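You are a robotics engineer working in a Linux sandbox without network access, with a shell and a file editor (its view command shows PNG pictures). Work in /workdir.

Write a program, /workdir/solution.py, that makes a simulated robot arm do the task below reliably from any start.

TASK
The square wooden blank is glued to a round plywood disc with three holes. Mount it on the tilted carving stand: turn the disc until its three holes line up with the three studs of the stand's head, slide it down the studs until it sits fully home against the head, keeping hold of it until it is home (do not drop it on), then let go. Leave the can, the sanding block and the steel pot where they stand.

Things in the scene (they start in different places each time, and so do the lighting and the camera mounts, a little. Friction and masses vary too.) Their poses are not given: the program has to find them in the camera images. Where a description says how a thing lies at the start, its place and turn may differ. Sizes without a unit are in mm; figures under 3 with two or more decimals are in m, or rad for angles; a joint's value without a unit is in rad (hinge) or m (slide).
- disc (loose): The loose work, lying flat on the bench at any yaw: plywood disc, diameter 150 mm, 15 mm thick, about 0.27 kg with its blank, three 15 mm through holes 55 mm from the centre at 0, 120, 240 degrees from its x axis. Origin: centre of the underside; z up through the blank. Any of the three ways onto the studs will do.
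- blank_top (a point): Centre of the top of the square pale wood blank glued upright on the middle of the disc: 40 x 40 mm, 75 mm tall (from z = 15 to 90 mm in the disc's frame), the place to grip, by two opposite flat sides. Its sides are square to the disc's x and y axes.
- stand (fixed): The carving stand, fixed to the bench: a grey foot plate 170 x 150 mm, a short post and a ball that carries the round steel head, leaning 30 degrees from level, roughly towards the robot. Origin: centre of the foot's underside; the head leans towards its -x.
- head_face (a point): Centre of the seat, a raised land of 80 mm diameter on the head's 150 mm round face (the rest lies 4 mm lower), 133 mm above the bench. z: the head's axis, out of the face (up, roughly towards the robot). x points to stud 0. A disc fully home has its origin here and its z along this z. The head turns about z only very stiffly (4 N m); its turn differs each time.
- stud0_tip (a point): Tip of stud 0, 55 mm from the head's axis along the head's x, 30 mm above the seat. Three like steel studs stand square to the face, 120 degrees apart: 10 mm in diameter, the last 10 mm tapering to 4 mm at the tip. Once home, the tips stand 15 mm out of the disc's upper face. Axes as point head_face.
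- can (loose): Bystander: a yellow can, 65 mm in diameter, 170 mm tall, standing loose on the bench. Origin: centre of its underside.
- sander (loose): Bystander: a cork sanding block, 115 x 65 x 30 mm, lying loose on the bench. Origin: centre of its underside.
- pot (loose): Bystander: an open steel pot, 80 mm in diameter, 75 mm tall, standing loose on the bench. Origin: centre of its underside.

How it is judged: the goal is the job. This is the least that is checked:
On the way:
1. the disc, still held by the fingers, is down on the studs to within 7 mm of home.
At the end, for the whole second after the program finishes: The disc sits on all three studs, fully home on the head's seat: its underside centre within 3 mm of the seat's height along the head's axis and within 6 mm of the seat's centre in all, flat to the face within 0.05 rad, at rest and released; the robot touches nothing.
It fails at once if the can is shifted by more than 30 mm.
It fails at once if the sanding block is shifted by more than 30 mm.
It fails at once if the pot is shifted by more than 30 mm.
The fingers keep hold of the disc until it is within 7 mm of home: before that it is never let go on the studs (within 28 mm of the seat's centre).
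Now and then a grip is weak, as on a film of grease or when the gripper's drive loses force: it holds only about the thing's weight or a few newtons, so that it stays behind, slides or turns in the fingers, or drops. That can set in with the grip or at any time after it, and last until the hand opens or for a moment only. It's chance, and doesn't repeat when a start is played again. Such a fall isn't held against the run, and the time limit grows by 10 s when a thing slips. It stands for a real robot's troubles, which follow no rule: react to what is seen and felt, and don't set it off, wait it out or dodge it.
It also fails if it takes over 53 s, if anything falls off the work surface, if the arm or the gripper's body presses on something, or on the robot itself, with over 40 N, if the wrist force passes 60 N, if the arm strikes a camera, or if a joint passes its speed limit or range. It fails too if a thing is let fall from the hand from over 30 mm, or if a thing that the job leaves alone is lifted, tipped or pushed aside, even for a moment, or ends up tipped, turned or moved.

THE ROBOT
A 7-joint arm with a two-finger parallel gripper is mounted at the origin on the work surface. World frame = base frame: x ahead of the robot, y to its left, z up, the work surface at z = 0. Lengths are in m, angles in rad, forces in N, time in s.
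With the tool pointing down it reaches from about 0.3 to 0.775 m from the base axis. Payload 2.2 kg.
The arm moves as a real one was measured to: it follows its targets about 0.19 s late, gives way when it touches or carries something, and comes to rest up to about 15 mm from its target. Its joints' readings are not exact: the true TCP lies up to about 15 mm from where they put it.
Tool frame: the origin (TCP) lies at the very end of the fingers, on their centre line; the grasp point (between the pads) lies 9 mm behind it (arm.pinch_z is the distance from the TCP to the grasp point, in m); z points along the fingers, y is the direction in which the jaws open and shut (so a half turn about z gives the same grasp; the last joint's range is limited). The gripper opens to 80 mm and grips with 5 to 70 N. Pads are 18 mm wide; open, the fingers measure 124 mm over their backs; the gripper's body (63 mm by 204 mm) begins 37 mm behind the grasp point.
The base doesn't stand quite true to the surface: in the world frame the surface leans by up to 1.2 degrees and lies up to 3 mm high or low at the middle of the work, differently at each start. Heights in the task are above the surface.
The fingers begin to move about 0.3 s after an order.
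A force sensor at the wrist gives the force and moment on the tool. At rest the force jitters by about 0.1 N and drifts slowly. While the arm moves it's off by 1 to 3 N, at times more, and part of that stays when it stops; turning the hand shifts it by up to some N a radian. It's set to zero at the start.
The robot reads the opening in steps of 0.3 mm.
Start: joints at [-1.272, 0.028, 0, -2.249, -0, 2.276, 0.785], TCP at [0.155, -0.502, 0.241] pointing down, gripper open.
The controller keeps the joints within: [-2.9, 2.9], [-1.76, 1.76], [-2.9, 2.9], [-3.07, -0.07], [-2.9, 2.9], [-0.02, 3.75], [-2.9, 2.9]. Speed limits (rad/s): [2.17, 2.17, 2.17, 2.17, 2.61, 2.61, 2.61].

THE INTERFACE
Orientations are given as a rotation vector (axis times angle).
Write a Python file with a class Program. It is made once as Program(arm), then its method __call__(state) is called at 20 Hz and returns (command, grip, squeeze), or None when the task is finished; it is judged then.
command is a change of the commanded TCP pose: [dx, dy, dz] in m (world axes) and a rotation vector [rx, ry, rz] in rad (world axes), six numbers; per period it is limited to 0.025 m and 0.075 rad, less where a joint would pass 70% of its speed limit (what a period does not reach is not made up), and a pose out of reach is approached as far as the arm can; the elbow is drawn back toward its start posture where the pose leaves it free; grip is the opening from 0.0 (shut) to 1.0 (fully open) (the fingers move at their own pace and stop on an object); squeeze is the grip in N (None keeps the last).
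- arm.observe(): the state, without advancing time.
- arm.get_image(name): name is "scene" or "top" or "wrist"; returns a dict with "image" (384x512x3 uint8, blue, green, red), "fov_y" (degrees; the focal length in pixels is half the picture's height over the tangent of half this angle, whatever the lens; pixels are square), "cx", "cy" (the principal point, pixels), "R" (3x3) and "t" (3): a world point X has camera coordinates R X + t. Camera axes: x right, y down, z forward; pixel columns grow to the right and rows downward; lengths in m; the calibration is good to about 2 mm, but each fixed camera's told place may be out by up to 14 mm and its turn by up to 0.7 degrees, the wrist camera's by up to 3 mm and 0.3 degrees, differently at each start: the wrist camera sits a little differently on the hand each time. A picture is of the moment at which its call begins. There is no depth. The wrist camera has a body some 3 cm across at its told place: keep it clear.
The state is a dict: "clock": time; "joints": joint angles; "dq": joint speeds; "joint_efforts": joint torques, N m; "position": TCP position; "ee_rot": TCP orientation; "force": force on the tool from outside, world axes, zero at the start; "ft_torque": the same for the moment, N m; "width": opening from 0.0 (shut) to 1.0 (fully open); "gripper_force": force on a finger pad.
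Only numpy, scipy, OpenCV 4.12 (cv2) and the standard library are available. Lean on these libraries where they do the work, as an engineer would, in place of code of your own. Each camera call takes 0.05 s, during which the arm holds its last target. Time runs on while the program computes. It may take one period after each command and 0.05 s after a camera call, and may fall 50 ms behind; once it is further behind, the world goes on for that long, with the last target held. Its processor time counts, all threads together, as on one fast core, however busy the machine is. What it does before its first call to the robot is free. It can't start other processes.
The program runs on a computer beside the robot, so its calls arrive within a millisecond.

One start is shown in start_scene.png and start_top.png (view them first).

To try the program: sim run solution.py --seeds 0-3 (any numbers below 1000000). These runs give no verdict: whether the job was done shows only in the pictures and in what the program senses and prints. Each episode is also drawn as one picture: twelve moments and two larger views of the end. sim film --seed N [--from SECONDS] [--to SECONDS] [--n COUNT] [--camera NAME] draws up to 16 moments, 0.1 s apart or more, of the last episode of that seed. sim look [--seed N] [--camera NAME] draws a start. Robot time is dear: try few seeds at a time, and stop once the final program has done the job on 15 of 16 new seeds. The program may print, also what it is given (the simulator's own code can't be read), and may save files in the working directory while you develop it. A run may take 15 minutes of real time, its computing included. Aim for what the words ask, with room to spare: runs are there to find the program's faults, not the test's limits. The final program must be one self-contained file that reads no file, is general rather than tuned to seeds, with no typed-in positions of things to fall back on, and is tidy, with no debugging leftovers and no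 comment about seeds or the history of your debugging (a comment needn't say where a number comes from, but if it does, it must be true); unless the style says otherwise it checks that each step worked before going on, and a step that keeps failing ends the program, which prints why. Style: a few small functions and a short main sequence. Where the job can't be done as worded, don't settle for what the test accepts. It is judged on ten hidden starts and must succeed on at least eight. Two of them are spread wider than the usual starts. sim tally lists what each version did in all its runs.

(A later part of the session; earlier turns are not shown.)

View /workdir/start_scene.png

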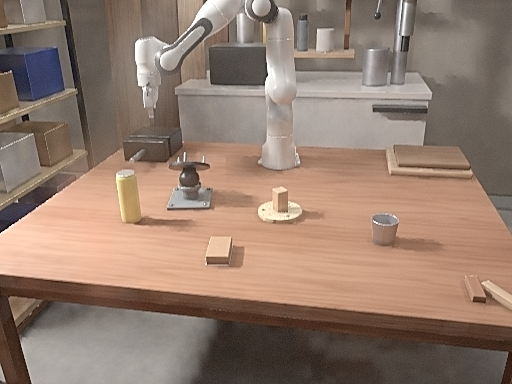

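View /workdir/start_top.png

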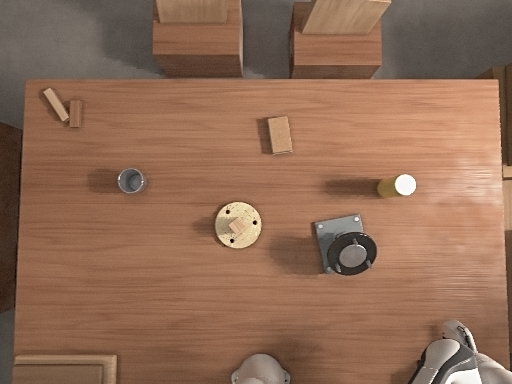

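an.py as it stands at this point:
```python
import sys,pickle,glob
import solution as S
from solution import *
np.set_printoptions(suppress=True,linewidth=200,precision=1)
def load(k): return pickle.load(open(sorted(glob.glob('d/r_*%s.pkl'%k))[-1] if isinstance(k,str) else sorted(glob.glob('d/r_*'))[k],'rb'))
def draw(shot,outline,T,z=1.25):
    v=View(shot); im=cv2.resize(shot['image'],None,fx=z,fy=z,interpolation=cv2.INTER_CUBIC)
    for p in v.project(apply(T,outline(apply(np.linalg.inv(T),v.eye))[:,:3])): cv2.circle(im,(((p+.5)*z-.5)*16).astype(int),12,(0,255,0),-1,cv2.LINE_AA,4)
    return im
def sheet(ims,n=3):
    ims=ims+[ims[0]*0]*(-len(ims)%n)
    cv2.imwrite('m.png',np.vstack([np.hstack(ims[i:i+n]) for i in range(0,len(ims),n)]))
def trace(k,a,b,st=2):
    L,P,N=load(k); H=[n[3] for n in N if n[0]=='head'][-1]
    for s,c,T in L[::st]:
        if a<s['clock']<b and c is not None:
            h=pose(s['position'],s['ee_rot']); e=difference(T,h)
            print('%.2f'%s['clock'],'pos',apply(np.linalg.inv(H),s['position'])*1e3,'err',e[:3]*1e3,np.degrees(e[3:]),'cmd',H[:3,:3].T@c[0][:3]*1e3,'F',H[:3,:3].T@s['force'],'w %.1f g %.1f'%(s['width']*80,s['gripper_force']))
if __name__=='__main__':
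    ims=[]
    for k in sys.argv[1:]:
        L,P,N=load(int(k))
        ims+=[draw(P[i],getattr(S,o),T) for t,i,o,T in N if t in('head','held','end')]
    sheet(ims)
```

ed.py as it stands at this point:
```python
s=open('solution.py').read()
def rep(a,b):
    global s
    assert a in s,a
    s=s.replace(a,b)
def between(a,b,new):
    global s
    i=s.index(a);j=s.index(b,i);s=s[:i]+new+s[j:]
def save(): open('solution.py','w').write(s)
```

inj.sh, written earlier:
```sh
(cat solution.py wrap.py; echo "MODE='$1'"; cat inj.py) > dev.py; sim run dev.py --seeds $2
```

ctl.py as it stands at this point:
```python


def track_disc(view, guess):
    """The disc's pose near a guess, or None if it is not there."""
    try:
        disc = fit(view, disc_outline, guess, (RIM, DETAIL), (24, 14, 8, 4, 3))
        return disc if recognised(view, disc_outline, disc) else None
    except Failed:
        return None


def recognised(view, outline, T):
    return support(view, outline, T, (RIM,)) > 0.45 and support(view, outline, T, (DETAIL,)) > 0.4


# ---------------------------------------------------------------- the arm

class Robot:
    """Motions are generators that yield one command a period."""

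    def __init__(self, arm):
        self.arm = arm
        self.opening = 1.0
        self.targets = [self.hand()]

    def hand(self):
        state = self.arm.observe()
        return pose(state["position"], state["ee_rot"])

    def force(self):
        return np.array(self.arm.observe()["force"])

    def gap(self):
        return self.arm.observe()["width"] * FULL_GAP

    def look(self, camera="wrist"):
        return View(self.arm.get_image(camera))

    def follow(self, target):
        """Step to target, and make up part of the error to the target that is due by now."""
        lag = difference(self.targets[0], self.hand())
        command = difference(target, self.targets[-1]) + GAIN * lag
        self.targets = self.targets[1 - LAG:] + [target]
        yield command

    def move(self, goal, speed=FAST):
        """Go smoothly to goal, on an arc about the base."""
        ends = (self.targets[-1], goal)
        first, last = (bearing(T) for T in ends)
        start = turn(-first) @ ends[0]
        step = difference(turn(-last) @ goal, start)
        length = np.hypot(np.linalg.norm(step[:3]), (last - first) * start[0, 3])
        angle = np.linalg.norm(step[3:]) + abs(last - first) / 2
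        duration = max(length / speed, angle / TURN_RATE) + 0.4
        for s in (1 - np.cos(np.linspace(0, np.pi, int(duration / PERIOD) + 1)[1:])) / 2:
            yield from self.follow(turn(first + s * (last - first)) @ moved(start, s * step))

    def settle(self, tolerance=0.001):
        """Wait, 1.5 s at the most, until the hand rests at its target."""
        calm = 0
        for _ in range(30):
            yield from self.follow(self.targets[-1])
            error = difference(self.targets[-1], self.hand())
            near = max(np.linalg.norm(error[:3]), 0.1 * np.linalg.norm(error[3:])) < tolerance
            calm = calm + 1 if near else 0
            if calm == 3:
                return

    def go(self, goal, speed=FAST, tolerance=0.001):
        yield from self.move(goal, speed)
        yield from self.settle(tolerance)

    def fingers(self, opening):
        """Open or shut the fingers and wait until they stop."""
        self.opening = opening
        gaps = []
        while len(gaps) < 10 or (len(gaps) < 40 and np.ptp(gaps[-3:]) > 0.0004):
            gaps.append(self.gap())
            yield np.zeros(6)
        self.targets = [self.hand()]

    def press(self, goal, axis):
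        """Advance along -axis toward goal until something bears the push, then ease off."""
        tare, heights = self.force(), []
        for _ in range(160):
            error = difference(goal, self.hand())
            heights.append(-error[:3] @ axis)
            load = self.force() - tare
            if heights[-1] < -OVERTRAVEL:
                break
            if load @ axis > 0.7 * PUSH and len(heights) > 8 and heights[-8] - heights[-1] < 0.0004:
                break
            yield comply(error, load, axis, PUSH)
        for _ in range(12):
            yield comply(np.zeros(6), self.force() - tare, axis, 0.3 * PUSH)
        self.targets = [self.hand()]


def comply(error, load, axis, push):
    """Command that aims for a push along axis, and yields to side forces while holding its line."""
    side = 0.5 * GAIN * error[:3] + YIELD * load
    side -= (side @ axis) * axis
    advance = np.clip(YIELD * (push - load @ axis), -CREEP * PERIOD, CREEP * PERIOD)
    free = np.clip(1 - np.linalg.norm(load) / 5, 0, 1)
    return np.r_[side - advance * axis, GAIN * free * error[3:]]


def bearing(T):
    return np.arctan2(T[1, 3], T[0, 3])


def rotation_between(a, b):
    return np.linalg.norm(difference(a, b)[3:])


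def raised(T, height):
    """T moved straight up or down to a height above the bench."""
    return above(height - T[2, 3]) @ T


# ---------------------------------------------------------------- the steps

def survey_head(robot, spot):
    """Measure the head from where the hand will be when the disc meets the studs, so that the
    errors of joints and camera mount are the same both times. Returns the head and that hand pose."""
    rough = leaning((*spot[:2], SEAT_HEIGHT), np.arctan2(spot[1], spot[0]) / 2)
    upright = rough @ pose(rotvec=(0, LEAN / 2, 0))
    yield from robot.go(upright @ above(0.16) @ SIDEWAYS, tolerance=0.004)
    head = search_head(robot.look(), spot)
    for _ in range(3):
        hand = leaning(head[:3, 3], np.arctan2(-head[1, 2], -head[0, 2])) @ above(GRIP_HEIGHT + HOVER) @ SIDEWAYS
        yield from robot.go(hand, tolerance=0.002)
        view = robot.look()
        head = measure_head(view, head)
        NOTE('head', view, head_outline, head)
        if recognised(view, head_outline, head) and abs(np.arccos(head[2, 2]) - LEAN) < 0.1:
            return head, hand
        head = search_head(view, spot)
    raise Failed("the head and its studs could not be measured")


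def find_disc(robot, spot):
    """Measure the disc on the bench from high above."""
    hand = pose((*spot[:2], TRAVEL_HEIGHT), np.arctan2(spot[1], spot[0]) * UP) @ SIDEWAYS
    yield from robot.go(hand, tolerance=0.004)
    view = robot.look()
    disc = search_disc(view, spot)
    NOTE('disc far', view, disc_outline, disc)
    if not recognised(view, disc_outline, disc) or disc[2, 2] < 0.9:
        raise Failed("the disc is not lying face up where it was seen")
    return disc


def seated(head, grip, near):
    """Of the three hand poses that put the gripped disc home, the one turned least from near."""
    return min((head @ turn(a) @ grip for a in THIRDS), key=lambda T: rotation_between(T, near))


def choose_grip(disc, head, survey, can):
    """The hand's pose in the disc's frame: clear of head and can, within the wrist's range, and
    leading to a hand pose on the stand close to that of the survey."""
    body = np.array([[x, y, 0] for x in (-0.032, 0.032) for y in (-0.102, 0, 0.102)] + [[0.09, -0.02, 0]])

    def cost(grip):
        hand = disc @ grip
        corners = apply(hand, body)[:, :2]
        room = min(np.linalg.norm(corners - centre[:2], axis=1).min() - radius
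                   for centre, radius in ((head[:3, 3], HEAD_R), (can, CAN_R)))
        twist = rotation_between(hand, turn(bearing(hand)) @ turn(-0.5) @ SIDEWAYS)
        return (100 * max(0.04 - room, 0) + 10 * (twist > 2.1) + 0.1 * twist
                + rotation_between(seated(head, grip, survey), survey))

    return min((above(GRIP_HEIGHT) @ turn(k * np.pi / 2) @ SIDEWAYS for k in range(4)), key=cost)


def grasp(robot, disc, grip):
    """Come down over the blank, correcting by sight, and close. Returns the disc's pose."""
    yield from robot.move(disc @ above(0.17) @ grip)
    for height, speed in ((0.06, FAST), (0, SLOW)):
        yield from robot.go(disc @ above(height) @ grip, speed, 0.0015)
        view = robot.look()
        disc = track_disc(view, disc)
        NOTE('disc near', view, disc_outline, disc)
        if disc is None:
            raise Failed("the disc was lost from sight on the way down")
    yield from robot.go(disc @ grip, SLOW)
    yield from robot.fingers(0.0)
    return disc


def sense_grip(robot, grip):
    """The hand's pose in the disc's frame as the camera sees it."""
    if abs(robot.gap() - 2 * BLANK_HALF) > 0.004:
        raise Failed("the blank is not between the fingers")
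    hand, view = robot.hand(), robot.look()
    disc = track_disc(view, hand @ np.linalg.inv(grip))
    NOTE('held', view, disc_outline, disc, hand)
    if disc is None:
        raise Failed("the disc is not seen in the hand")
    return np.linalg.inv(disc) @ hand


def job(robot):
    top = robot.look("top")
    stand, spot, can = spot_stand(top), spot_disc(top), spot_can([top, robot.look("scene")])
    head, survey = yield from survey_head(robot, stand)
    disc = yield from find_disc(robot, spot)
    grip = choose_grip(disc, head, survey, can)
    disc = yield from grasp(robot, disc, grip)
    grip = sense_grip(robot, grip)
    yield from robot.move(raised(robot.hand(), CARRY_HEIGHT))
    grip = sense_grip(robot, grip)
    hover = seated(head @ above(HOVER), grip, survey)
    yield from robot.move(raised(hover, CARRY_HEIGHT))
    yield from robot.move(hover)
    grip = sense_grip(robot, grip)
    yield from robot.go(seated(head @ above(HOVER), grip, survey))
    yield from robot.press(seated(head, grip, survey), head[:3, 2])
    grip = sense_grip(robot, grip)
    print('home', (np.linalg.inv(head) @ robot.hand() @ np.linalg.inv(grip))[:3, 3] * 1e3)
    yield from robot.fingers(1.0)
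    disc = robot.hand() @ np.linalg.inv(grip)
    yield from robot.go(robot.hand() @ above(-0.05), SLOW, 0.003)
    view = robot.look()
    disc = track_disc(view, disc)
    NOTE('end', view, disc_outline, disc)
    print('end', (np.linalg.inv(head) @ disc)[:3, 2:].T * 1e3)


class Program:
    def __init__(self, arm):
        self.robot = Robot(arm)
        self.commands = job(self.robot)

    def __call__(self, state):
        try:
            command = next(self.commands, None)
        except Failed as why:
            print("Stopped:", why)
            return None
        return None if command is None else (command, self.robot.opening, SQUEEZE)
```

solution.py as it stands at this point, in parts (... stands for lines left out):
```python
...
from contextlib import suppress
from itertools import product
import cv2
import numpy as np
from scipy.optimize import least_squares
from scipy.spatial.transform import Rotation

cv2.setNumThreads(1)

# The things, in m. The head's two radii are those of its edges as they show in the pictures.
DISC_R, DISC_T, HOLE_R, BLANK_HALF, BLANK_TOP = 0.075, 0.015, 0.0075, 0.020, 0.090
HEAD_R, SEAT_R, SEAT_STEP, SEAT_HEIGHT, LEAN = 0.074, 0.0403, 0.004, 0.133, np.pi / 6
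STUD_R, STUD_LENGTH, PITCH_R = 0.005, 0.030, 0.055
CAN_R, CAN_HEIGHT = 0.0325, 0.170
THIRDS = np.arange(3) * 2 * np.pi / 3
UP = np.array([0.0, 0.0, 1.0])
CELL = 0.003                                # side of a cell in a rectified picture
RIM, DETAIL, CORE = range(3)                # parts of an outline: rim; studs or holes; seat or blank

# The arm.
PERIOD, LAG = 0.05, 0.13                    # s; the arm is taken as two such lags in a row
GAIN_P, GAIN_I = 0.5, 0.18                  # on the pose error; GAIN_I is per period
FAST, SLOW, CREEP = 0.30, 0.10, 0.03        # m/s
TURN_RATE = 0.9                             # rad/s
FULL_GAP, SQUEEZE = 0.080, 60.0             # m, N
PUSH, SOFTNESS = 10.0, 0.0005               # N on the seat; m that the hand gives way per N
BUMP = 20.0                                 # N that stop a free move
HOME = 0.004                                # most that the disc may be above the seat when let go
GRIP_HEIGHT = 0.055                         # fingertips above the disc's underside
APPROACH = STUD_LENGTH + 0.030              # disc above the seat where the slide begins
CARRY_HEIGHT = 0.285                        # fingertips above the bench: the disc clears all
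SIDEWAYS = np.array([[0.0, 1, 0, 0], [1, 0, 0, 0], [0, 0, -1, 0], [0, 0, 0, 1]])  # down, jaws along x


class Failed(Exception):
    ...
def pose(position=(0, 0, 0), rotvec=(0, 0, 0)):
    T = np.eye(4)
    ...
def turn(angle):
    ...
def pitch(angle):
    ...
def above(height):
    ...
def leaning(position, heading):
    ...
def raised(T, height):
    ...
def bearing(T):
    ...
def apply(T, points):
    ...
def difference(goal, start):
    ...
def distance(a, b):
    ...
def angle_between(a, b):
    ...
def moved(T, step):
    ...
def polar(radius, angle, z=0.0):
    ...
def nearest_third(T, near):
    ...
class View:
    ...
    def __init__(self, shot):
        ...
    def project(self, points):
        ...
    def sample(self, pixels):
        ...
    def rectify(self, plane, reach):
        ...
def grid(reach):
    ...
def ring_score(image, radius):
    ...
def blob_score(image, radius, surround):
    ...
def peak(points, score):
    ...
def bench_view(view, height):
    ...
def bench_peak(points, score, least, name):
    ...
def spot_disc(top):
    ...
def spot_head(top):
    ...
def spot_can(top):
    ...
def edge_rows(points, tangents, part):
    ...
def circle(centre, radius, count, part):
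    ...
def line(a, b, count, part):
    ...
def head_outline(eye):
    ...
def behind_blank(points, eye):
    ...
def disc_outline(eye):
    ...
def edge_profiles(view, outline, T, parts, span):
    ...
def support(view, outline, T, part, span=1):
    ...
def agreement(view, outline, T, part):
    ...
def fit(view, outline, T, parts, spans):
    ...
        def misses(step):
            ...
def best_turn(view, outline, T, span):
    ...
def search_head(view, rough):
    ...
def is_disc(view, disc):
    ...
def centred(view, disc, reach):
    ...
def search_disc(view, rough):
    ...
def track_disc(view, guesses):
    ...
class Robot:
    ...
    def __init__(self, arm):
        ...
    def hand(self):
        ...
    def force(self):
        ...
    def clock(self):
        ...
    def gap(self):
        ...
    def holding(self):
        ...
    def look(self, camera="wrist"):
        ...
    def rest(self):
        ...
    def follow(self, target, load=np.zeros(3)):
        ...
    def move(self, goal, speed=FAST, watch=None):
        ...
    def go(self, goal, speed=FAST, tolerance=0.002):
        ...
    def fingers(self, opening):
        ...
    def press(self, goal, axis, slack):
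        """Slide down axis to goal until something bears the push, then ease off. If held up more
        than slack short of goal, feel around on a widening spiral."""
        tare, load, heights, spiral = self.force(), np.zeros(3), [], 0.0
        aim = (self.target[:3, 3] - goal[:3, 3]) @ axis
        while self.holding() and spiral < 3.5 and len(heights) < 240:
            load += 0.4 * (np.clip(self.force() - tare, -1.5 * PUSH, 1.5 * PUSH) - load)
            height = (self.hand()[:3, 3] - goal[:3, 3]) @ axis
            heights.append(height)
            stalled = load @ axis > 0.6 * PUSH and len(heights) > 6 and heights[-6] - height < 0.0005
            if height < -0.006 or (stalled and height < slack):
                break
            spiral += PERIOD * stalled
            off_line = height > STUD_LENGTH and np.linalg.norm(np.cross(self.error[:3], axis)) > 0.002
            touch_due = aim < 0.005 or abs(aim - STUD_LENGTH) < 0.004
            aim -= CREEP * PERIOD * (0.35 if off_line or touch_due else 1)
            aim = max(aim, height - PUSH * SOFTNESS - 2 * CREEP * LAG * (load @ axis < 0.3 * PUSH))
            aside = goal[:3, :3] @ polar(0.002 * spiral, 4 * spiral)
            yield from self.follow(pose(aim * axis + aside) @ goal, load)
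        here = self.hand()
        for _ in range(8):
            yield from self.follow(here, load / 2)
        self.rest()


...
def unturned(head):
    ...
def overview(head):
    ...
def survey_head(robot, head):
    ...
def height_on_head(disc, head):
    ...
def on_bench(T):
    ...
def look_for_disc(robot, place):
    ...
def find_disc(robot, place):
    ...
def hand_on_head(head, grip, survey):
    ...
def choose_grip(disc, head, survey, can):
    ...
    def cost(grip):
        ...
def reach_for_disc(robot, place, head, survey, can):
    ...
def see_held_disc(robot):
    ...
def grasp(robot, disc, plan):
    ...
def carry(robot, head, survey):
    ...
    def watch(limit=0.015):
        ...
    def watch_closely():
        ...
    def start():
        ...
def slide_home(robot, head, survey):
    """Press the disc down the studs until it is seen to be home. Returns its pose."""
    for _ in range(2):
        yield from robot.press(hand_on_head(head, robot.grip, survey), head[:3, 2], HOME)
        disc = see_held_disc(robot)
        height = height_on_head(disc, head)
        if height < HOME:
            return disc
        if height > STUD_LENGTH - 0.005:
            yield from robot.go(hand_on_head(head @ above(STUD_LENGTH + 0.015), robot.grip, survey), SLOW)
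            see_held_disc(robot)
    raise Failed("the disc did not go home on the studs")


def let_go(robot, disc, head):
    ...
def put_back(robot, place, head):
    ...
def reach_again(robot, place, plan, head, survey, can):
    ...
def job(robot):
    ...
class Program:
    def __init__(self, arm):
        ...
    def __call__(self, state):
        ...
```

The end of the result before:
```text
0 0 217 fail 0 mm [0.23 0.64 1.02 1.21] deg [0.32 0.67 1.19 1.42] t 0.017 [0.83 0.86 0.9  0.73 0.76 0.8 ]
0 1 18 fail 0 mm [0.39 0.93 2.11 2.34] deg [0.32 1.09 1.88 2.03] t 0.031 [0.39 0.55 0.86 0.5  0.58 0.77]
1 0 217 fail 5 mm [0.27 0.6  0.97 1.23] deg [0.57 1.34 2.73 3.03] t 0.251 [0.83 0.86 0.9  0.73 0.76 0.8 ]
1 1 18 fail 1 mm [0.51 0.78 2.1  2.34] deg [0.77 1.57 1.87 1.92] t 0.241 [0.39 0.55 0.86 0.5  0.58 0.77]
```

```bash
cd /workdir; python3 -c "
from an import *
trace('32.633',22,31,4)
L,P,N=load('32.633'); H=N[1][3]
for t,i,o,T in N[-6:]:
    X=np.linalg.inv(nearest_third(H,T))@T; print(P[i]['st']['clock'],difference(X,np.eye(4))*([1e3]*3+[57.3]*3),(np.linalg.inv(pose(P[i]['st']['position'],P[i]['st']['ee_rot']))@T)[:3,2:].T*1e3)
sheet([draw(P[i],getattr(S,o),T) for t,i,o,T in N[:2]+N[-4:]])"
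```

View /workdir/m.png

```text
22.10 pos [ -3.1   0.8 120.6] err [ 2.3 -2.9  5.5] [-0.1 -0.4 -0.1] cmd [ 0.9 -0.1  0.5] F [-0.3 -2.3 -3.6] w 39.5 g 60.0
22.30 pos [ -2.2   3.5 116.5] err [-2.1 -3.   1.2] [ 0.  -0.1 -0.2] cmd [-0.1 -1.  -0.1] F [-0.7 -1.8 -3.3] w 39.5 g 60.0
22.50 pos [  1.3   2.5 117.9] err [-1.7  0.6 -2.8] [0.2 0.2 0.1] cmd [-0.7 -0.1 -0.6] F [-0.1 -2.6 -2.7] w 39.5 g 60.0
22.70 pos [  2.    0.2 117.6] err [-0.3  2.1 -2.4] [0.2 0.2 0.1] cmd [-0.4  0.  -0.2] F [-0.2 -2.4 -2.6] w 39.5 g 60.0
23.08 pos [ -1.5   0.9 114.3] err [-0.6 -2.6  0.4] [1.  0.1 0.7] cmd [ 1.  -0.2 -1.5] F [-0.7 -1.9 -3.5] w 39.5 g 60.0
23.28 pos [  2.   -2.1 113.7] err [ 2.1  0.3 -0.9] [0.8 0.1 0.5] cmd [-0.8  0.7 -2. ] F [-0.3 -2.8 -2.4] w 39.5 g 60.0
23.48 pos [  5.7  -3.5 110.1] err [ 2.1  3.7 -1. ] [0.9 0.1 0.7] cmd [-0.4  0.3 -0.5] F [ 0.2 -2.6 -2.5] w 39.5 g 60.0
23.68 pos [  2.1   0.  103.4] err [-1.3 -1.   1.5] [ 0.6 -0.1  0.3] cmd [ 0.6 -0.6 -0.9] F [-0.2 -2.8 -3.3] w 39.5 g 60.0
23.88 pos [  2.1   0.  100.6] err [-0.8 -1.1  0.7] [ 0.3 -0.1  0.2] cmd [-0.1  0.1 -1.6] F [-0.3 -2.3 -3.2] w 39.5 g 60.0
24.08 pos [ 4.2 -2.2 98.5] err [ 1.4  1.5 -0.8] [0.2 0.  0.2] cmd [-0.3  0.3 -1.9] F [ 0.4 -3.  -2.7] w 39.5 g 60.0
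24.28 pos [ 2.6 -0.9 92.7] err [ 0.6 -0.4 -0.7] [-0.1  0.  -0. ] cmd [ 0.4 -0.2 -0.5] F [-0.1 -2.3 -2.8] w 39.5 g 60.0
24.48 pos [ 1.9 -0.2 86.2] err [-0.6 -1.2  0.9] [-0.4 -0.1 -0.2] cmd [-0.   0.1 -0.3] F [ 0.1 -2.7 -3. ] w 39.5 g 60.0
24.68 pos [ 3.1 -1.1 83.6] err [-0.1  0.3  0.6] [-0.5 -0.1 -0.2] cmd [-0.1  0.  -0.6] F [-0.  -2.4 -3.3] w 39.5 g 60.0
24.88 pos [ 3.1 -0.7 82.7] err [ 0.3 -0.1 -0.9] [-0.6  0.  -0.2] cmd [ 0.  -0.  -0.9] F [ 0.7 -2.6 -2.8] w 39.5 g 60.0
25.08 pos [ 3.2 -0.9 81. ] err [ 0.8  0.1 -1.5] [-0.4  0.1 -0.1] cmd [ 0.   0.  -1.9] F [ 0.5 -2.7 -2.8] w 39.5 g 60.0
25.28 pos [ 2.8 -1.  76.1] err [ 0.8 -0.1 -0.8] [-0.2  0.1 -0.1] cmd [ 0.2 -0.  -1.5] F [ 0.7 -3.  -2.7] w 39.5 g 60.0
25.48 pos [ 2.8 -1.1 69.1] err [ 0.  -0.   0.5] [-0.2 -0.  -0.1] cmd [ 0.1  0.  -1.2] F [ 0.5 -2.5 -2.7] w 39.5 g 60.0
25.68 pos [ 3.1 -0.8 62.9] err [-0.5  0.2  0.7] [-0.1 -0.  -0.1] cmd [-0.  -0.  -0.4] F [ 0.2 -2.2 -2.9] w 39.5 g 60.0
25.88 pos [ 3.9 -0.5 59. ] err [-0.5  0.7 -0.4] [ 0.   0.1 -0. ] cmd [-0.4 -0.2 -0.8] F [ 0.1 -2.7 -0.2] w 39.5 g 60.0
26.08 pos [ 4.1 -0.3 59. ] err [ 0.8  0.7 -3.2] [ 0.   0.2 -0. ] cmd [-0.3 -0.1 -1. ] F [-0.6 -2.8  0.7] w 39.5 g 60.0
26.28 pos [ 4.4 -0.1 58.7] err [ 1.2  0.7 -4.5] [0.1 0.3 0.1] cmd [-0.4 -0.2 -0.4] F [-1.2 -3.2  2.8] w 39.5 g 60.0
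26.48 pos [ 4.5 -0.1 58.7] err [ 1.3  0.8 -4.8] [0.1 0.4 0.1] cmd [-0.4 -0.1 -0.2] F [-1.8 -3.3  4.5] w 39.5 g 60.0
26.68 pos [ 4.4 -0.1 58.6] err [ 1.5  0.8 -4.8] [0.  0.5 0.1] cmd [-0.3 -0.1 -0. ] F [-2.5 -3.5  6.3] w 39.5 g 60.0
26.88 pos [ 4.3 -0.1 58.5] err [ 1.7  0.4 -4.6] [0.1 0.6 0.2] cmd [-0.2 -0.3  0.1] F [-2.4 -3.3  7.5] w 39.5 g 60.0
27.08 pos [ 4.3 -0.2 58.4] err [ 1.8 -0.1 -4.7] [0.2 0.6 0.2] cmd [-0.3 -0.5  0.1] F [-2.3 -2.8  7.9] w 39.5 g 60.0
27.28 pos [ 4.3 -0.4 58.4] err [ 1.4 -0.4 -5. ] [0.2 0.7 0.1] cmd [-0.6 -0.4  0.1] F [-2.1 -2.2  7.8] w 39.5 g 60.0
27.48 pos [ 4.1 -0.5 58.3] err [ 0.7 -0.1 -5.3] [0.3 0.8 0.1] cmd [-0.7 -0.1  0.1] F [-1.2 -1.5  8. ] w 39.5 g 60.0
27.68 pos [ 3.9 -0.5 58.2] err [ 0.3  0.8 -5.3] [0.5 0.9 0.2] cmd [-0.6  0.3  0.2] F [-0.5 -1.3  8.6] w 39.5 g 60.0
27.88 pos [ 3.6 -0.3 58. ] err [ 0.8  1.8 -5. ] [0.7 0.9 0.2] cmd [-0.2  0.6  0. ] F [ 0.5 -1.9  7.2] w 39.5 g 60.0
28.08 pos [ 3.4 -0.2 57.9] err [ 2.2  2.1 -4.3] [0.8 0.9 0.3] cmd [ 0.4  0.5 -0.1] F [ 0.9 -2.5  6.6] w 39.5 g 60.0
28.28 pos [ 3.4 -0.1 57.9] err [ 3.7  1.2 -3.6] [0.8 0.9 0.3] cmd [ 0.9  0.  -0.2] F [ 1.  -2.9  6.1] w 39.5 g 60.0
28.48 pos [ 3.5 -0.2 58. ] err [ 4.4 -0.8 -3.4] [0.7 1.  0.3] cmd [ 0.7 -0.6 -0.1] F [ 0.5 -2.4  6.6] w 39.5 g 60.0
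28.68 pos [ 3.7 -0.4 58. ] err [ 3.4 -2.7 -4. ] [0.7 1.  0.3] cmd [-0. -1.  0.] F [-0.6 -1.5  7.4] w 39.5 g 60.0
28.88 pos [ 3.9 -0.7 58.2] err [ 1.3 -3.  -5.3] [0.7 1.  0.4] cmd [-0.8 -0.7 -0.4] F [-0.2 -1.3  4.1] w 39.5 g 60.0
29.08 pos [ 4.2 -2.1 58.1] err [ 0.1 -0.6 -5.8] [0.7 1.  0.4] cmd [-1.3  0.3 -0.2] F [ 0.3 -1.2  4.1] w 39.5 g 60.0
29.28 pos [ 3.7 -2.4 57.9] err [-0.1  2.3 -5.6] [0.7 1.  0.3] cmd [-0.9  1.1 -0. ] F [ 1.7 -1.3  5.6] w 39.5 g 60.0
29.48 pos [ 3.1 -2.1 57.6] err [ 1.4  4.4 -4.4] [1.  1.  0.3] cmd [ 0.2  1.4 -0. ] F [ 2.5 -2.8  6.1] w 39.5 g 60.0
29.68 pos [ 2.8 -1.7 57.4] err [ 4.4  4.5 -2.8] [1.2 1.  0.3] cmd [ 1.2  1.  -0. ] F [ 2.1 -4.4  7. ] w 39.5 g 60.0
29.88 pos [ 2.8 -1.6 57.4] err [ 7.2  2.1 -1.6] [1.2 1.  0.3] cmd [ 1.6  0.  -0.1] F [ 1.5 -4.9  7.5] w 39.5 g 60.0
30.08 pos [ 3.  -1.3 57.5] err [ 5.8 -0.5 -1.2] [0.9 0.7 0.4] cmd [0.4 0.1 0.1] F [ 0.6 -4.4  6.7] w 39.5 g 60.0
30.28 pos [ 2.6  0.6 57.3] err [ 0.6 -1.4 -1.1] [0.7 0.6 0.6] cmd [ 0.2 -0.7  0.5] F [ 0.8 -4.7  3.8] w 39.5 g 60.0
30.53 pos [ 2.7  0.3 57.3] err [0.1 0.1 0. ] [ 0.   0.1 -0.1] cmd [0. 0. 0.] F [-0.6 -3.3  5.5] w 39.5 g 60.0
30.73 pos [ 2.6  0.3 57.3] err [0.2 0.1 0. ] [ 0.   0.1 -0.1] cmd [0. 0. 0.] F [-0.6 -3.3  5.5] w 39.5 g 60.0
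30.93 pos [-0.9  3.7 55.6] err [-2.4 -4.4  1. ] [-0.1  0.1 -0.5] cmd [0. 0. 0.] F [ 0.9 -1.  -0.2] w 55.1 g 0.0
20.3 [116.3 -31.4  70.2   4.6   1.3  -4.9] [[    6.8     0.9 -1000. ]
 [   -0.6     0.8    55.4]]
20.75 [ 57.1 -23.   96.9   1.8   0.2  -1.3] [[  12.5    1.8 -999.9]
 [  -0.5    0.8   55.5]]
21.05 [ 25.  -20.9 105.3   0.4  -0.   -0.5] [[    8.5    -1.2 -1000. ]
 [   -0.5     0.7    55.5]]
22.75 [-1.5 -2.6 64.5 -3.5  3.4 -1. ] [[  67.5  -57.2 -996.1]
 [  -1.3    0.9   52.6]]
30.3833 [ 1.  -2.   2.2  1.1 -2.1  0.7] [[  18.2   -0.6 -999.8]
 [  -1.1    0.6   55.1]]
32.6333 [-2.6  1.8  0.1 -0.3  0.7  0.1] [[  68.4  -21.4 -997.4]
 [  -6.5   -1.3  111. ]]
```

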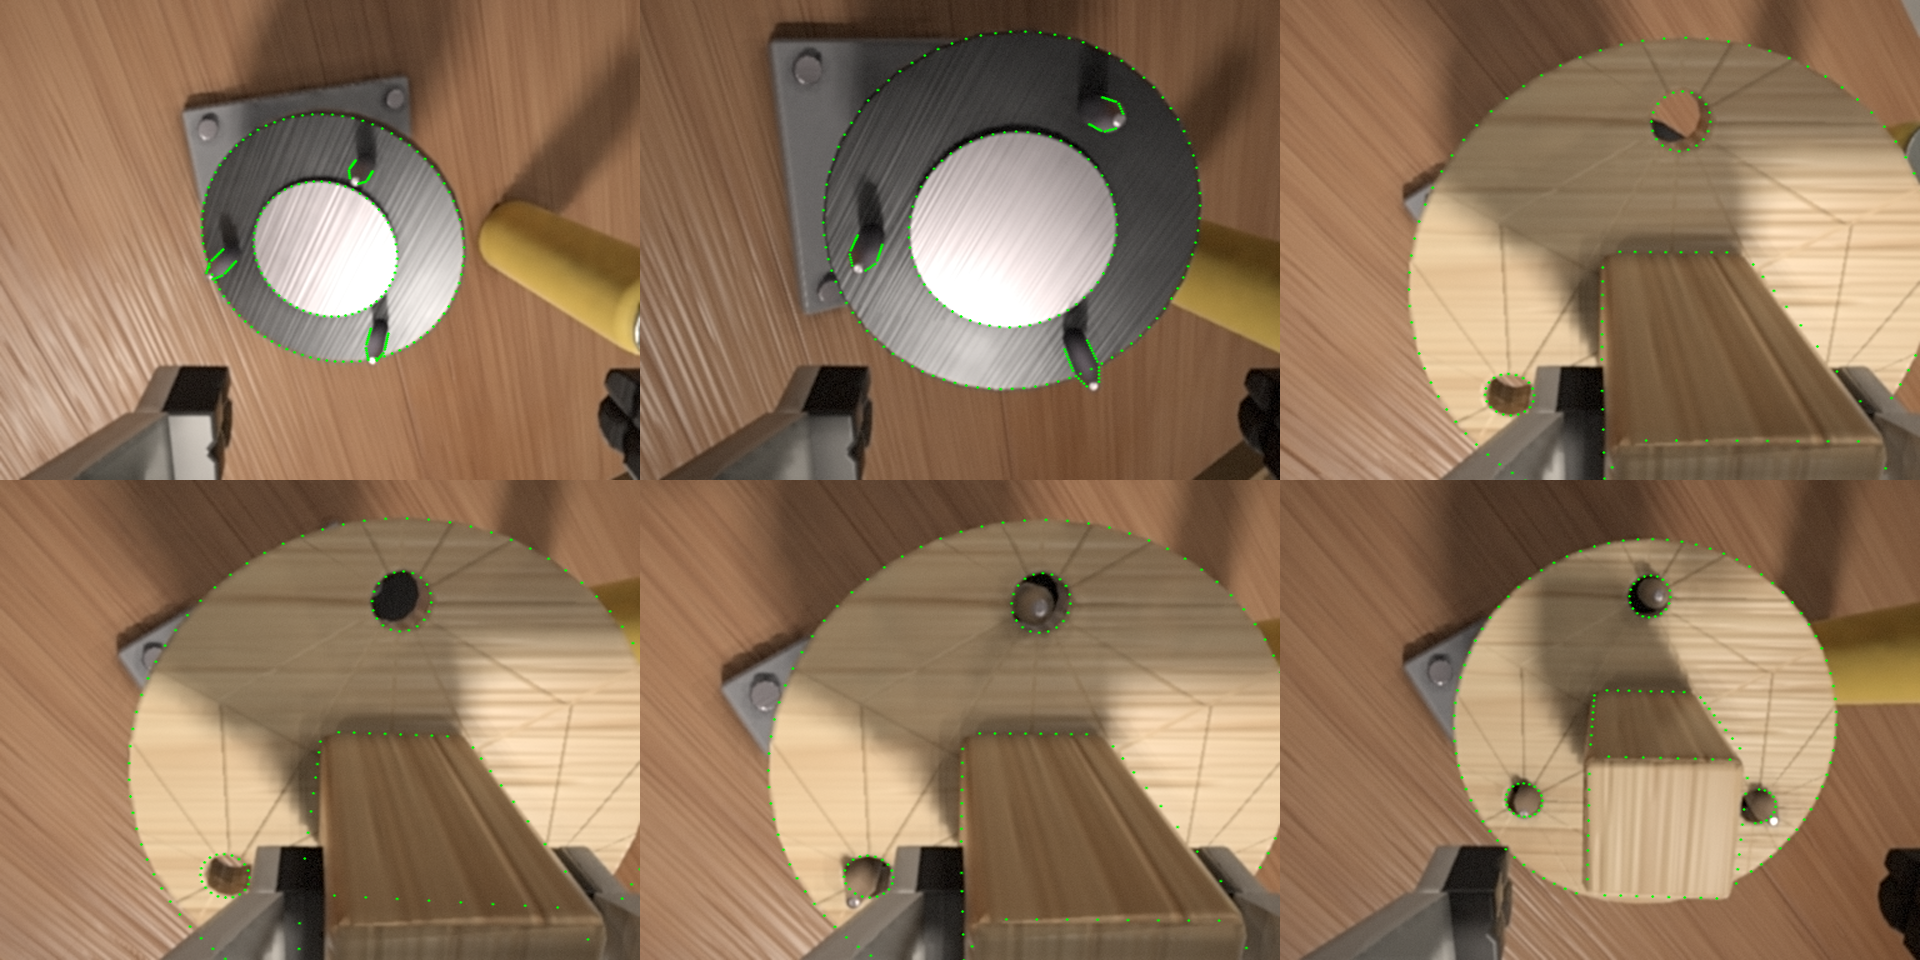

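```bash
cd /workdir; python3 - <<'E'
from ed import *
rep("head[:3, 2], HOME)","head[:3, 2], 2 * HOME)")
rep('''            if height < -0.006 or''','''            if height < -OVERTRAVEL or''')
rep("GRIP_HEIGHT = 0.055 ","OVERTRAVEL = 0.006                          # how far a weak grip may slide down the blank in a press\nGRIP_HEIGHT = 0.055 ")
rep("CAN_R, CAN_HEIGHT = 0.0325","CAN_R, CAN_HEIGHT = 0.0325")
save()
E
sed -n '/^# -* the arm/,$p' solution.py; python3 -m pyflakes solution.py 2>/dev/null; awk 'length>115' solution.py; wc -l solution.py; sim run solution.py --seeds 2000-2007
```

```text
# ---------------------------------------------------------------- the arm

class Robot:
    """Keeps the hand on its target against joint friction and load."""

    def __init__(self, arm):
        self.arm = arm
        self.opening = 1.0
        self.grip = None                    # as last seen
        self.rest()

    def hand(self):
        state = self.arm.observe()
        return pose(state["position"], state["ee_rot"])

    def force(self):
        return np.array(self.arm.observe()["force"])

    def clock(self):
        return self.arm.observe()["clock"]

    def gap(self):
        return self.arm.observe()["width"] * FULL_GAP

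    def holding(self):
        return self.opening == 0 and abs(self.gap() - 2 * BLANK_HALF) < 0.004

    def look(self, camera="wrist"):
        return View(self.arm.get_image(camera))

    def rest(self):
        """Take the hand's present pose as the target."""
        self.target = self.halfway = self.due = self.hand()
        self.error, self.time = np.zeros(6), self.clock()

    def follow(self, target, load=np.zeros(3)):
        """One period of PI control on the pose that the lagging arm should have reached by now.
        Under a load the hand gives way like a spring and stops forcing its orientation."""
        share = 1 - np.exp((self.time - self.clock()) / LAG)
        self.halfway = moved(self.halfway, share * difference(self.target, self.halfway))
        self.due = moved(self.due, share * difference(self.halfway, self.due))
        error = difference(self.due, self.hand()) + np.r_[SOFTNESS * load, 0, 0, 0]
        gain = GAIN_I * np.repeat([1, max(1 - np.linalg.norm(load) / 3, 0)], 3)
        command = difference(target, self.target) + gain * error + GAIN_P * (error - self.error)
        self.target, self.error, self.time = target, error, self.clock()
        yield command

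    def move(self, goal, speed=FAST, watch=None):
        """Go smoothly to goal on an arc about the base, calling watch every few periods."""
        first, last = bearing(self.target), bearing(goal)
        start = turn(-first) @ self.target
        step = difference(turn(-last) @ goal, start)
        length = np.hypot(np.linalg.norm(step[:3]), (last - first) * start[0, 3])
        angle = np.linalg.norm(step[3:]) + abs(last - first) / 2
        count = int((max(length / speed, angle / TURN_RATE) + 0.55) / PERIOD)
        tare = self.force()
        for i in range(1, count + 1):
            if np.linalg.norm(self.force() - tare) > BUMP:
                raise Failed("the hand has run into something")
            if watch and i % 8 == 0:
                watch()
            s = (1 - np.cos(np.pi * i / count)) / 2
            yield from self.follow(turn(first + s * (last - first)) @ moved(start, s * step))

    def go(self, goal, speed=FAST, tolerance=0.002):
        """Move to goal and wait, 1.2 s at the most, for the hand to settle there."""
        yield from self.move(goal, speed)
        calm = 0
        for _ in range(24):
            hand = self.hand()
            calm = calm + 1 if max(distance(goal, hand), 0.1 * angle_between(goal, hand)) < tolerance else 0
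            if calm == 3:
                return
            yield from self.follow(goal)

    def fingers(self, opening):
        """Open or shut the fingers and wait until they stop."""
        self.opening = opening
        gaps = []
        while len(gaps) < 10 or (len(gaps) < 40 and np.ptp(gaps[-3:]) > 0.0004):
            gaps.append(self.gap())
            yield np.zeros(6)
        self.rest()

    def press(self, goal, axis, slack):
        """Slide down axis to goal until something bears the push, then ease off. If held up more
        than slack short of goal, feel around on a widening spiral."""
        tare, load, heights, spiral = self.force(), np.zeros(3), [], 0.0
        aim = (self.target[:3, 3] - goal[:3, 3]) @ axis
        while self.holding() and spiral < 3.5 and len(heights) < 240:
            load += 0.4 * (np.clip(self.force() - tare, -1.5 * PUSH, 1.5 * PUSH) - load)
            height = (self.hand()[:3, 3] - goal[:3, 3]) @ axis
            heights.append(height)
            stalled = load @ axis > 0.6 * PUSH and len(heights) > 6 and heights[-6] - height < 0.0005
            if height < -OVERTRAVEL or (stalled and height < slack):
                break
            spiral += PERIOD * stalled
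            off_line = height > STUD_LENGTH and np.linalg.norm(np.cross(self.error[:3], axis)) > 0.002
            touch_due = aim < 0.005 or abs(aim - STUD_LENGTH) < 0.004
            aim -= CREEP * PERIOD * (0.35 if off_line or touch_due else 1)
            aim = max(aim, height - PUSH * SOFTNESS - 2 * CREEP * LAG * (load @ axis < 0.3 * PUSH))
            aside = goal[:3, :3] @ polar(0.002 * spiral, 4 * spiral)
            yield from self.follow(pose(aim * axis + aside) @ goal, load)
        here = self.hand()
        for _ in range(8):
            yield from self.follow(here, load / 2)
        self.rest()


# ---------------------------------------------------------------- the steps

def unturned(head):
    """The head's pose with x pointing up the slope."""
    return leaning(head[:3, 3], np.arctan2(-head[1, 2], -head[0, 2]))


def overview(head):
    """A hand pose from which the whole head is seen, clear of anything on it."""
    return unturned(head) @ pitch(LEAN / 2) @ above(0.17) @ SIDEWAYS


def survey_head(robot, head):
    """Measure the head from where the hand will be when the disc meets the studs, so that the errors
    of joints and camera mount are alike both times. The jaws lie along the slope, where gravity
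    cannot turn the disc between them. Two looks must agree. Returns the head and that hand pose."""
    yield from robot.go(overview(head), tolerance=0.005)
    head = search_head(robot.look(), head)
    for height in (0.01, 0.03, 0.0):
        hand = unturned(head) @ above(STUD_LENGTH + GRIP_HEIGHT + height) @ SIDEWAYS
        yield from robot.go(hand)
        view, before = robot.look(), head
        head = search_head(view, before)
        if (agreement(view, head_outline, head, CORE) > 0.5 and distance(head, before) < 0.012
                and angle_between(nearest_third(head, before), before) < 0.08):
            return head, hand
    raise Failed("the head and its studs could not be measured")


def height_on_head(disc, head):
    """Height of the disc above the seat if it is on the studs, else infinity."""
    seen = np.linalg.inv(head) @ disc
    lined_up = np.hypot(*seen[:2, 3]) < 0.009 and angle_between(nearest_third(head, disc), disc) < 0.2
    return seen[2, 3] if lined_up and seen[2, 3] < STUD_LENGTH else np.inf


def on_bench(T):
    return T[2, 3] < SEAT_HEIGHT / 2


def look_for_disc(robot, place):
    """Measure the disc from above a place on the bench or on the head."""
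    overhead = pose((*place[:2, 3], 0.25), bearing(place) * UP) @ SIDEWAYS
    yield from robot.go(overhead if on_bench(place) else overview(place), tolerance=0.005)
    return search_disc(robot.look(), place)


def find_disc(robot, place):
    """Look at the likely place; failing that, draw the arm back and search the whole bench."""
    try:
        return (yield from look_for_disc(robot, place))
    except Failed:
        yield from robot.go(turn(bearing(robot.hand())) @ pose((0.3, 0, 0.38)) @ SIDEWAYS, tolerance=0.02)
        return (yield from look_for_disc(robot, spot_disc(robot.look("top"))))


def hand_on_head(head, grip, survey):
    """Of the three hand poses that put the disc home, the one turned least from the survey's."""
    return nearest_third(head, survey @ np.linalg.inv(grip)) @ grip


def choose_grip(disc, head, survey, can):
    """A grip that keeps the gripper's body and the camera clear of head and can, is within the
    wrist's range, and leads to a hand pose on the stand close to that of the survey."""
    body = np.array([*product((-0.032, 0, 0.032), np.linspace(-0.102, 0.102, 7), [0]), (0.09, -0.02, 0)])
    obstacles = [(can, CAN_R), (head[:3, 3], HEAD_R)] if on_bench(disc) else []

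    def cost(grip):
        hand = disc @ grip
        gaps = [np.linalg.norm(apply(hand, body)[:, :2] - c[:2], axis=1).min() - r for c, r in obstacles]
        twist = angle_between(hand, turn(bearing(hand) - 0.4) @ SIDEWAYS)
        return (100 * (0.04 - min(gaps + [0.04])) + 10 * (twist > 2.2) + 0.1 * twist
                + angle_between(hand_on_head(head, grip, survey), survey))

    return min((above(GRIP_HEIGHT) @ turn(k * np.pi / 2) @ SIDEWAYS for k in range(4)), key=cost)


def reach_for_disc(robot, place, head, survey, can):
    """Find the disc and bring the open fingers over the blank. Returns the disc and the grip planned."""
    disc = yield from find_disc(robot, place)
    plan = choose_grip(disc, head, survey, can)
    yield from robot.move(disc @ above(0.12) @ plan)
    yield from robot.go(disc @ above(0.06) @ plan, tolerance=0.003)
    return track_disc(robot.look(), [disc]), plan


def see_held_disc(robot):
    """Measure the disc in the hand, where it may have slid, and note the grip."""
    if not robot.holding():
        raise Failed("the blank is not between the fingers")
    hand, view = robot.hand(), robot.look()
    slides = (0, 0.008, -0.008, 0.016)
    disc = track_disc(view, (hand @ above(slide) @ np.linalg.inv(robot.grip) for slide in slides))
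    robot.grip = np.linalg.inv(disc) @ hand
    return disc


def grasp(robot, disc, plan):
    """Come down round the blank, correct by sight and close. Returns the disc's pose."""
    robot.grip = plan
    yield from robot.go(disc @ plan, SLOW)
    disc = track_disc(robot.look(), [disc])
    if distance(disc @ plan, robot.hand()) > 0.003:
        yield from robot.go(disc @ plan, SLOW)
    yield from robot.fingers(0.0)
    return see_held_disc(robot)


def carry(robot, head, survey):
    """Lift the disc and line it up above the studs, watching the grip all the way. While the disc
    can still be put straight back, any weakness counts; after that a small slip is allowed for."""
    taken = np.linalg.inv(robot.grip)

    def watch(limit=0.015):
        see_held_disc(robot)
        if distance(np.linalg.inv(robot.grip), taken) > limit:
            raise Failed("the disc is slipping in the fingers")

    def watch_closely():
        watch(0.005)
        if robot.arm.observe()["gripper_force"] < 0.75 * SQUEEZE:
            raise Failed("the grip has gone weak")

    def start():
        return hand_on_head(head @ above(APPROACH), robot.grip, survey)

    yield from robot.move(robot.hand() @ above(-STUD_LENGTH), SLOW, watch_closely)
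    yield from robot.move(raised(robot.target, CARRY_HEIGHT), FAST, watch_closely)
    yield from robot.move(raised(start(), CARRY_HEIGHT), FAST, watch)
    watch()
    yield from robot.go(start(), SLOW, 0.004)
    watch(0.02)


def slide_home(robot, head, survey):
    """Press the disc down the studs until it is seen to be home. Returns its pose."""
    for _ in range(2):
        yield from robot.press(hand_on_head(head, robot.grip, survey), head[:3, 2], 2 * HOME)
        disc = see_held_disc(robot)
        height = height_on_head(disc, head)
        if height < HOME:
            return disc
        if height > STUD_LENGTH - 0.005:
            yield from robot.go(hand_on_head(head @ above(STUD_LENGTH + 0.015), robot.grip, survey), SLOW)
            see_held_disc(robot)
    raise Failed("the disc did not go home on the studs")


def let_go(robot, disc, head):
    """Open, back away along the blank and see that the disc has stayed home."""
    yield from robot.fingers(1.0)
    yield from robot.go(disc @ above(0.055) @ robot.grip, SLOW, 0.005)
    disc = track_disc(robot.look(), [disc])
    height, tilt = height_on_head(disc, head), np.linalg.norm(disc[:3, 2] - head[:3, 2])
    if height > 0.003 or tilt > 0.05:
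        raise Failed("the disc did not stay home")
    print(f"The disc is home: {1000 * height:.1f} mm above the seat, {tilt:.3f} rad from flat.")


def put_back(robot, place, head):
    """Set the disc down on its place on the bench if it is still held, and open the fingers."""
    goal = place @ robot.grip
    if robot.holding() and np.hypot(*difference(goal, robot.target)[:2]) > 0.03:
        if distance(robot.target, head) < GRIP_HEIGHT + APPROACH:
            yield from robot.move(robot.target @ above(-0.04), SLOW)
        yield from robot.move(raised(robot.target, CARRY_HEIGHT))
        yield from robot.move(raised(goal, CARRY_HEIGHT))
    if robot.holding() and distance(robot.target, goal) > 0.04:
        yield from robot.go(above(0.025) @ goal, tolerance=0.006)
    if robot.holding():
        yield from robot.press(goal, UP, np.inf)
    yield from robot.fingers(1.0)


def reach_again(robot, place, plan, head, survey, can):
    """After a failed try, get the open fingers over the blank again. Returns as reach_for_disc."""
    hand = robot.hand()
    between_fingers = hand @ np.linalg.inv(robot.grip)
    likely = min((place, nearest_third(head, between_fingers)), key=lambda T: np.hypot(*difference(T, hand)[:2]))
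    with suppress(Failed):
        disc = track_disc(robot.look(), [likely, between_fingers])
        offset = np.linalg.inv(disc @ plan) @ hand
        if np.hypot(*offset[:2, 3]) < 0.015 and angle_between(offset, np.eye(4)) < 0.25:
            return disc, plan
    yield from robot.move(hand @ above(-0.06))
    yield from robot.move(raised(robot.target, max(robot.target[2, 3], 0.22)))
    return (yield from reach_for_disc(robot, likely, head, survey, can))


def job(robot):
    top = robot.look("top")
    place, can = spot_disc(top), spot_can(top)
    head, survey = yield from survey_head(robot, spot_head(top))
    disc, plan = yield from reach_for_disc(robot, place, head, survey, can)
    for tries_left in reversed(range(4)):
        if on_bench(disc):
            place = disc
        try:
            disc = yield from grasp(robot, disc, plan)
            if height_on_head(disc, head) > STUD_LENGTH:
                yield from carry(robot, head, survey)
            disc = yield from slide_home(robot, head, survey)
            yield from let_go(robot, disc, head)
            return
        except Failed as why:
            print(f"At {robot.clock():.1f} s {why}.")
        yield from put_back(robot, place, head)
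        if tries_left:
            disc, plan = yield from reach_again(robot, place, plan, head, survey, can)
    raise Failed("four tries did not get the disc home")


class Program:
    def __init__(self, arm):
        self.robot = Robot(arm)
        self.commands = job(self.robot)

    def __call__(self, state):
        try:
            command = next(self.commands, None)
        except Failed as why:
            print(f"Stopped: {why}.")
            return None
        return None if command is None else (command, self.robot.opening, SQUEEZE)
703 solution.py
seed 2000: ran (27.09 s, 0.69 s of it while the program computed)
  peaks (forces smoothed over 0.04 s; joint_speed as a share of its limit): {'wrist_N': 5.03, 'joint_speed': 0.47}
  printed:
    The disc is home: 0.1 mm above the seat, 0.011 rad from flat.
seed 2001: ran (35.07 s, 0.77 s of it while the program computed)
  peaks (forces smoothed over 0.04 s; joint_speed as a share of its limit): {'wrist_N': 5.1, 'joint_speed': 0.5}
  printed:
    At 14.8 s the grip has gone weak.
    The disc is home: 0.2 mm above the seat, 0.005 rad from flat.
seed 2002: ran (29.94 s, 0.49 s of it while the program computed)
  peaks (forces smoothed over 0.04 s; joint_speed as a share of its limit): {'wrist_N': 5.22, 'joint_speed': 0.41}
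  printed:
    The disc is home: 0.2 mm above the seat, 0.007 rad from flat.
seed 2003: ran (31.25 s, 0.45 s of it while the program computed)
  peaks (forces smoothed over 0.04 s; joint_speed as a share of its limit): {'wrist_N': 5.76, 'joint_speed': 0.52}
  printed:
    The disc is home: 0.0 mm above the seat, 0.019 rad from flat.
seed 2004: ran (27.8 s, 0.45 s of it while the program computed)
  peaks (forces smoothed over 0.04 s; joint_speed as a share of its limit): {'wrist_N': 5.61, 'joint_speed': 0.54}
  printed:
    The disc is home: 0.2 mm above the seat, 0.005 rad from flat.
seed 2005: ran (28.98 s, 0.68 s of it while the program computed)
  peaks (forces smoothed over 0.04 s; joint_speed as a share of its limit): {'wrist_N': 6.74, 'joint_speed': 0.41}
  printed:
    The disc is home: 0.1 mm above the seat, 0.015 rad from flat.
seed 2006: ran (26.93 s, 0.48 s of it while the program computed)
  peaks (forces smoothed over 0.04 s; joint_speed as a share of its limit): {'wrist_N': 5.67, 'joint_speed': 0.54}
  printed:
    The disc is home: -0.0 mm above the seat, 0.016 rad from flat.
seed 2007: ran (28.67 s, 0.22 s of it while the program computed)
  peaks (forces smoothed over 0.04 s; joint_speed as a share of its limit): {'wrist_N': 6.09, 'joint_speed': 0.57}
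  printed:
    The disc is home: 0.3 mm above the seat, 0.007 rad from flat.
seed 2000 drawn, picture: /workdir/pics/film_38_2000.png
seed 2001 drawn, picture: /workdir/pics/film_38_2001.png
seed 2002 drawn, picture: /workdir/pics/film_38_2002.png
seed 2003 drawn, picture: /workdir/pics/film_38_2003.png
seed 2004 drawn, picture: /workdir/pics/film_38_2004.png
seed 2005 drawn, picture: /workdir/pics/film_38_2005.png
seed 2006 drawn, picture: /workdir/pics/film_38_2006.png
seed 2007 drawn, picture: /workdir/pics/film_38_2007.png
8 run
```

```bash
cd /workdir; python3 - <<'E'
from ed import *
rep("return self.opening == 0 and abs(self.gap() - 2 * BLANK_HALF) < 0.004","return self.opening == 0 and self.gap() > BLANK_HALF")
rep('''    if not robot.holding():
        raise Failed("the blank is not between the fingers")''','''    if abs(robot.gap() - 2 * BLANK_HALF) > 0.004:
        raise Failed("the blank is not square between the fingers")''')
rep("distance(robot.target, goal) > 0.04:\n        yield from robot.go(above(0.025) @ goal","distance(robot.target, goal) > 0.05:\n        yield from robot.go(above(0.04) @ goal")
rep("    likely = min((place, nearest_third(head, between_fingers)), key=lambda T: np.hypot(*difference(T, hand)[:2]))","    home = nearest_third(head, between_fingers)\n    likely = min((place, home), key=lambda T: np.hypot(*difference(T, hand)[:2]))")
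save()
E
grep -c '^def \|^class ' solution.py; grep '^def ' solution.py | sort | uniq -d
cat > inj.py <<'E'

_Q=Program
class Program(_Q):
    def __init__(s,arm): super().__init__(arm); s.t0=None; s.t1=None
    def __call__(s,st):
        c=super().__call__(st)
        if c is None: return c
        if s.t0 is None and st['position'][2]>.27 and st['gripper_force']>50: s.t0=st['clock']
        if s.t1 is None and s.t0 and (MODE=='air' and st['clock']>s.t0+.5 or MODE=='stud' and st['position'][2]<.205): s.t1=st['clock']; print('inject',s.t1)
        if s.t1 and st['clock']<s.t1+.35: return c[0],.6,c[2]
        return c
E
sh inj.sh air 100; sh inj.sh stud 102
```

```text
61
seed 100: ran (26.91 s, 0.31 s of it while the program computed)
  peaks (forces smoothed over 0.04 s; joint_speed as a share of its limit): {'wrist_N': 4.32, 'joint_speed': 0.63}
  printed:
    inject 16.675
    At 17.3 s the blank is not square between the fingers.
    Stopped: the disc is not to be seen on the bench.
    log 25.558
seed 100 drawn, picture: /workdir/pics/film_39_100.png
1 run
seed 102: ran (31.16 s, 0.66 s of it while the program computed)
  peaks (forces smoothed over 0.04 s; joint_speed as a share of its limit): {'wrist_N': 9.65, 'joint_speed': 0.48}
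  printed:
    inject 22.35
    The disc is home: 0.4 mm above the seat, 0.013 rad from flat.
    log 29.758
seed 102 drawn, picture: /workdir/pics/film_40_102.png
1 run
```

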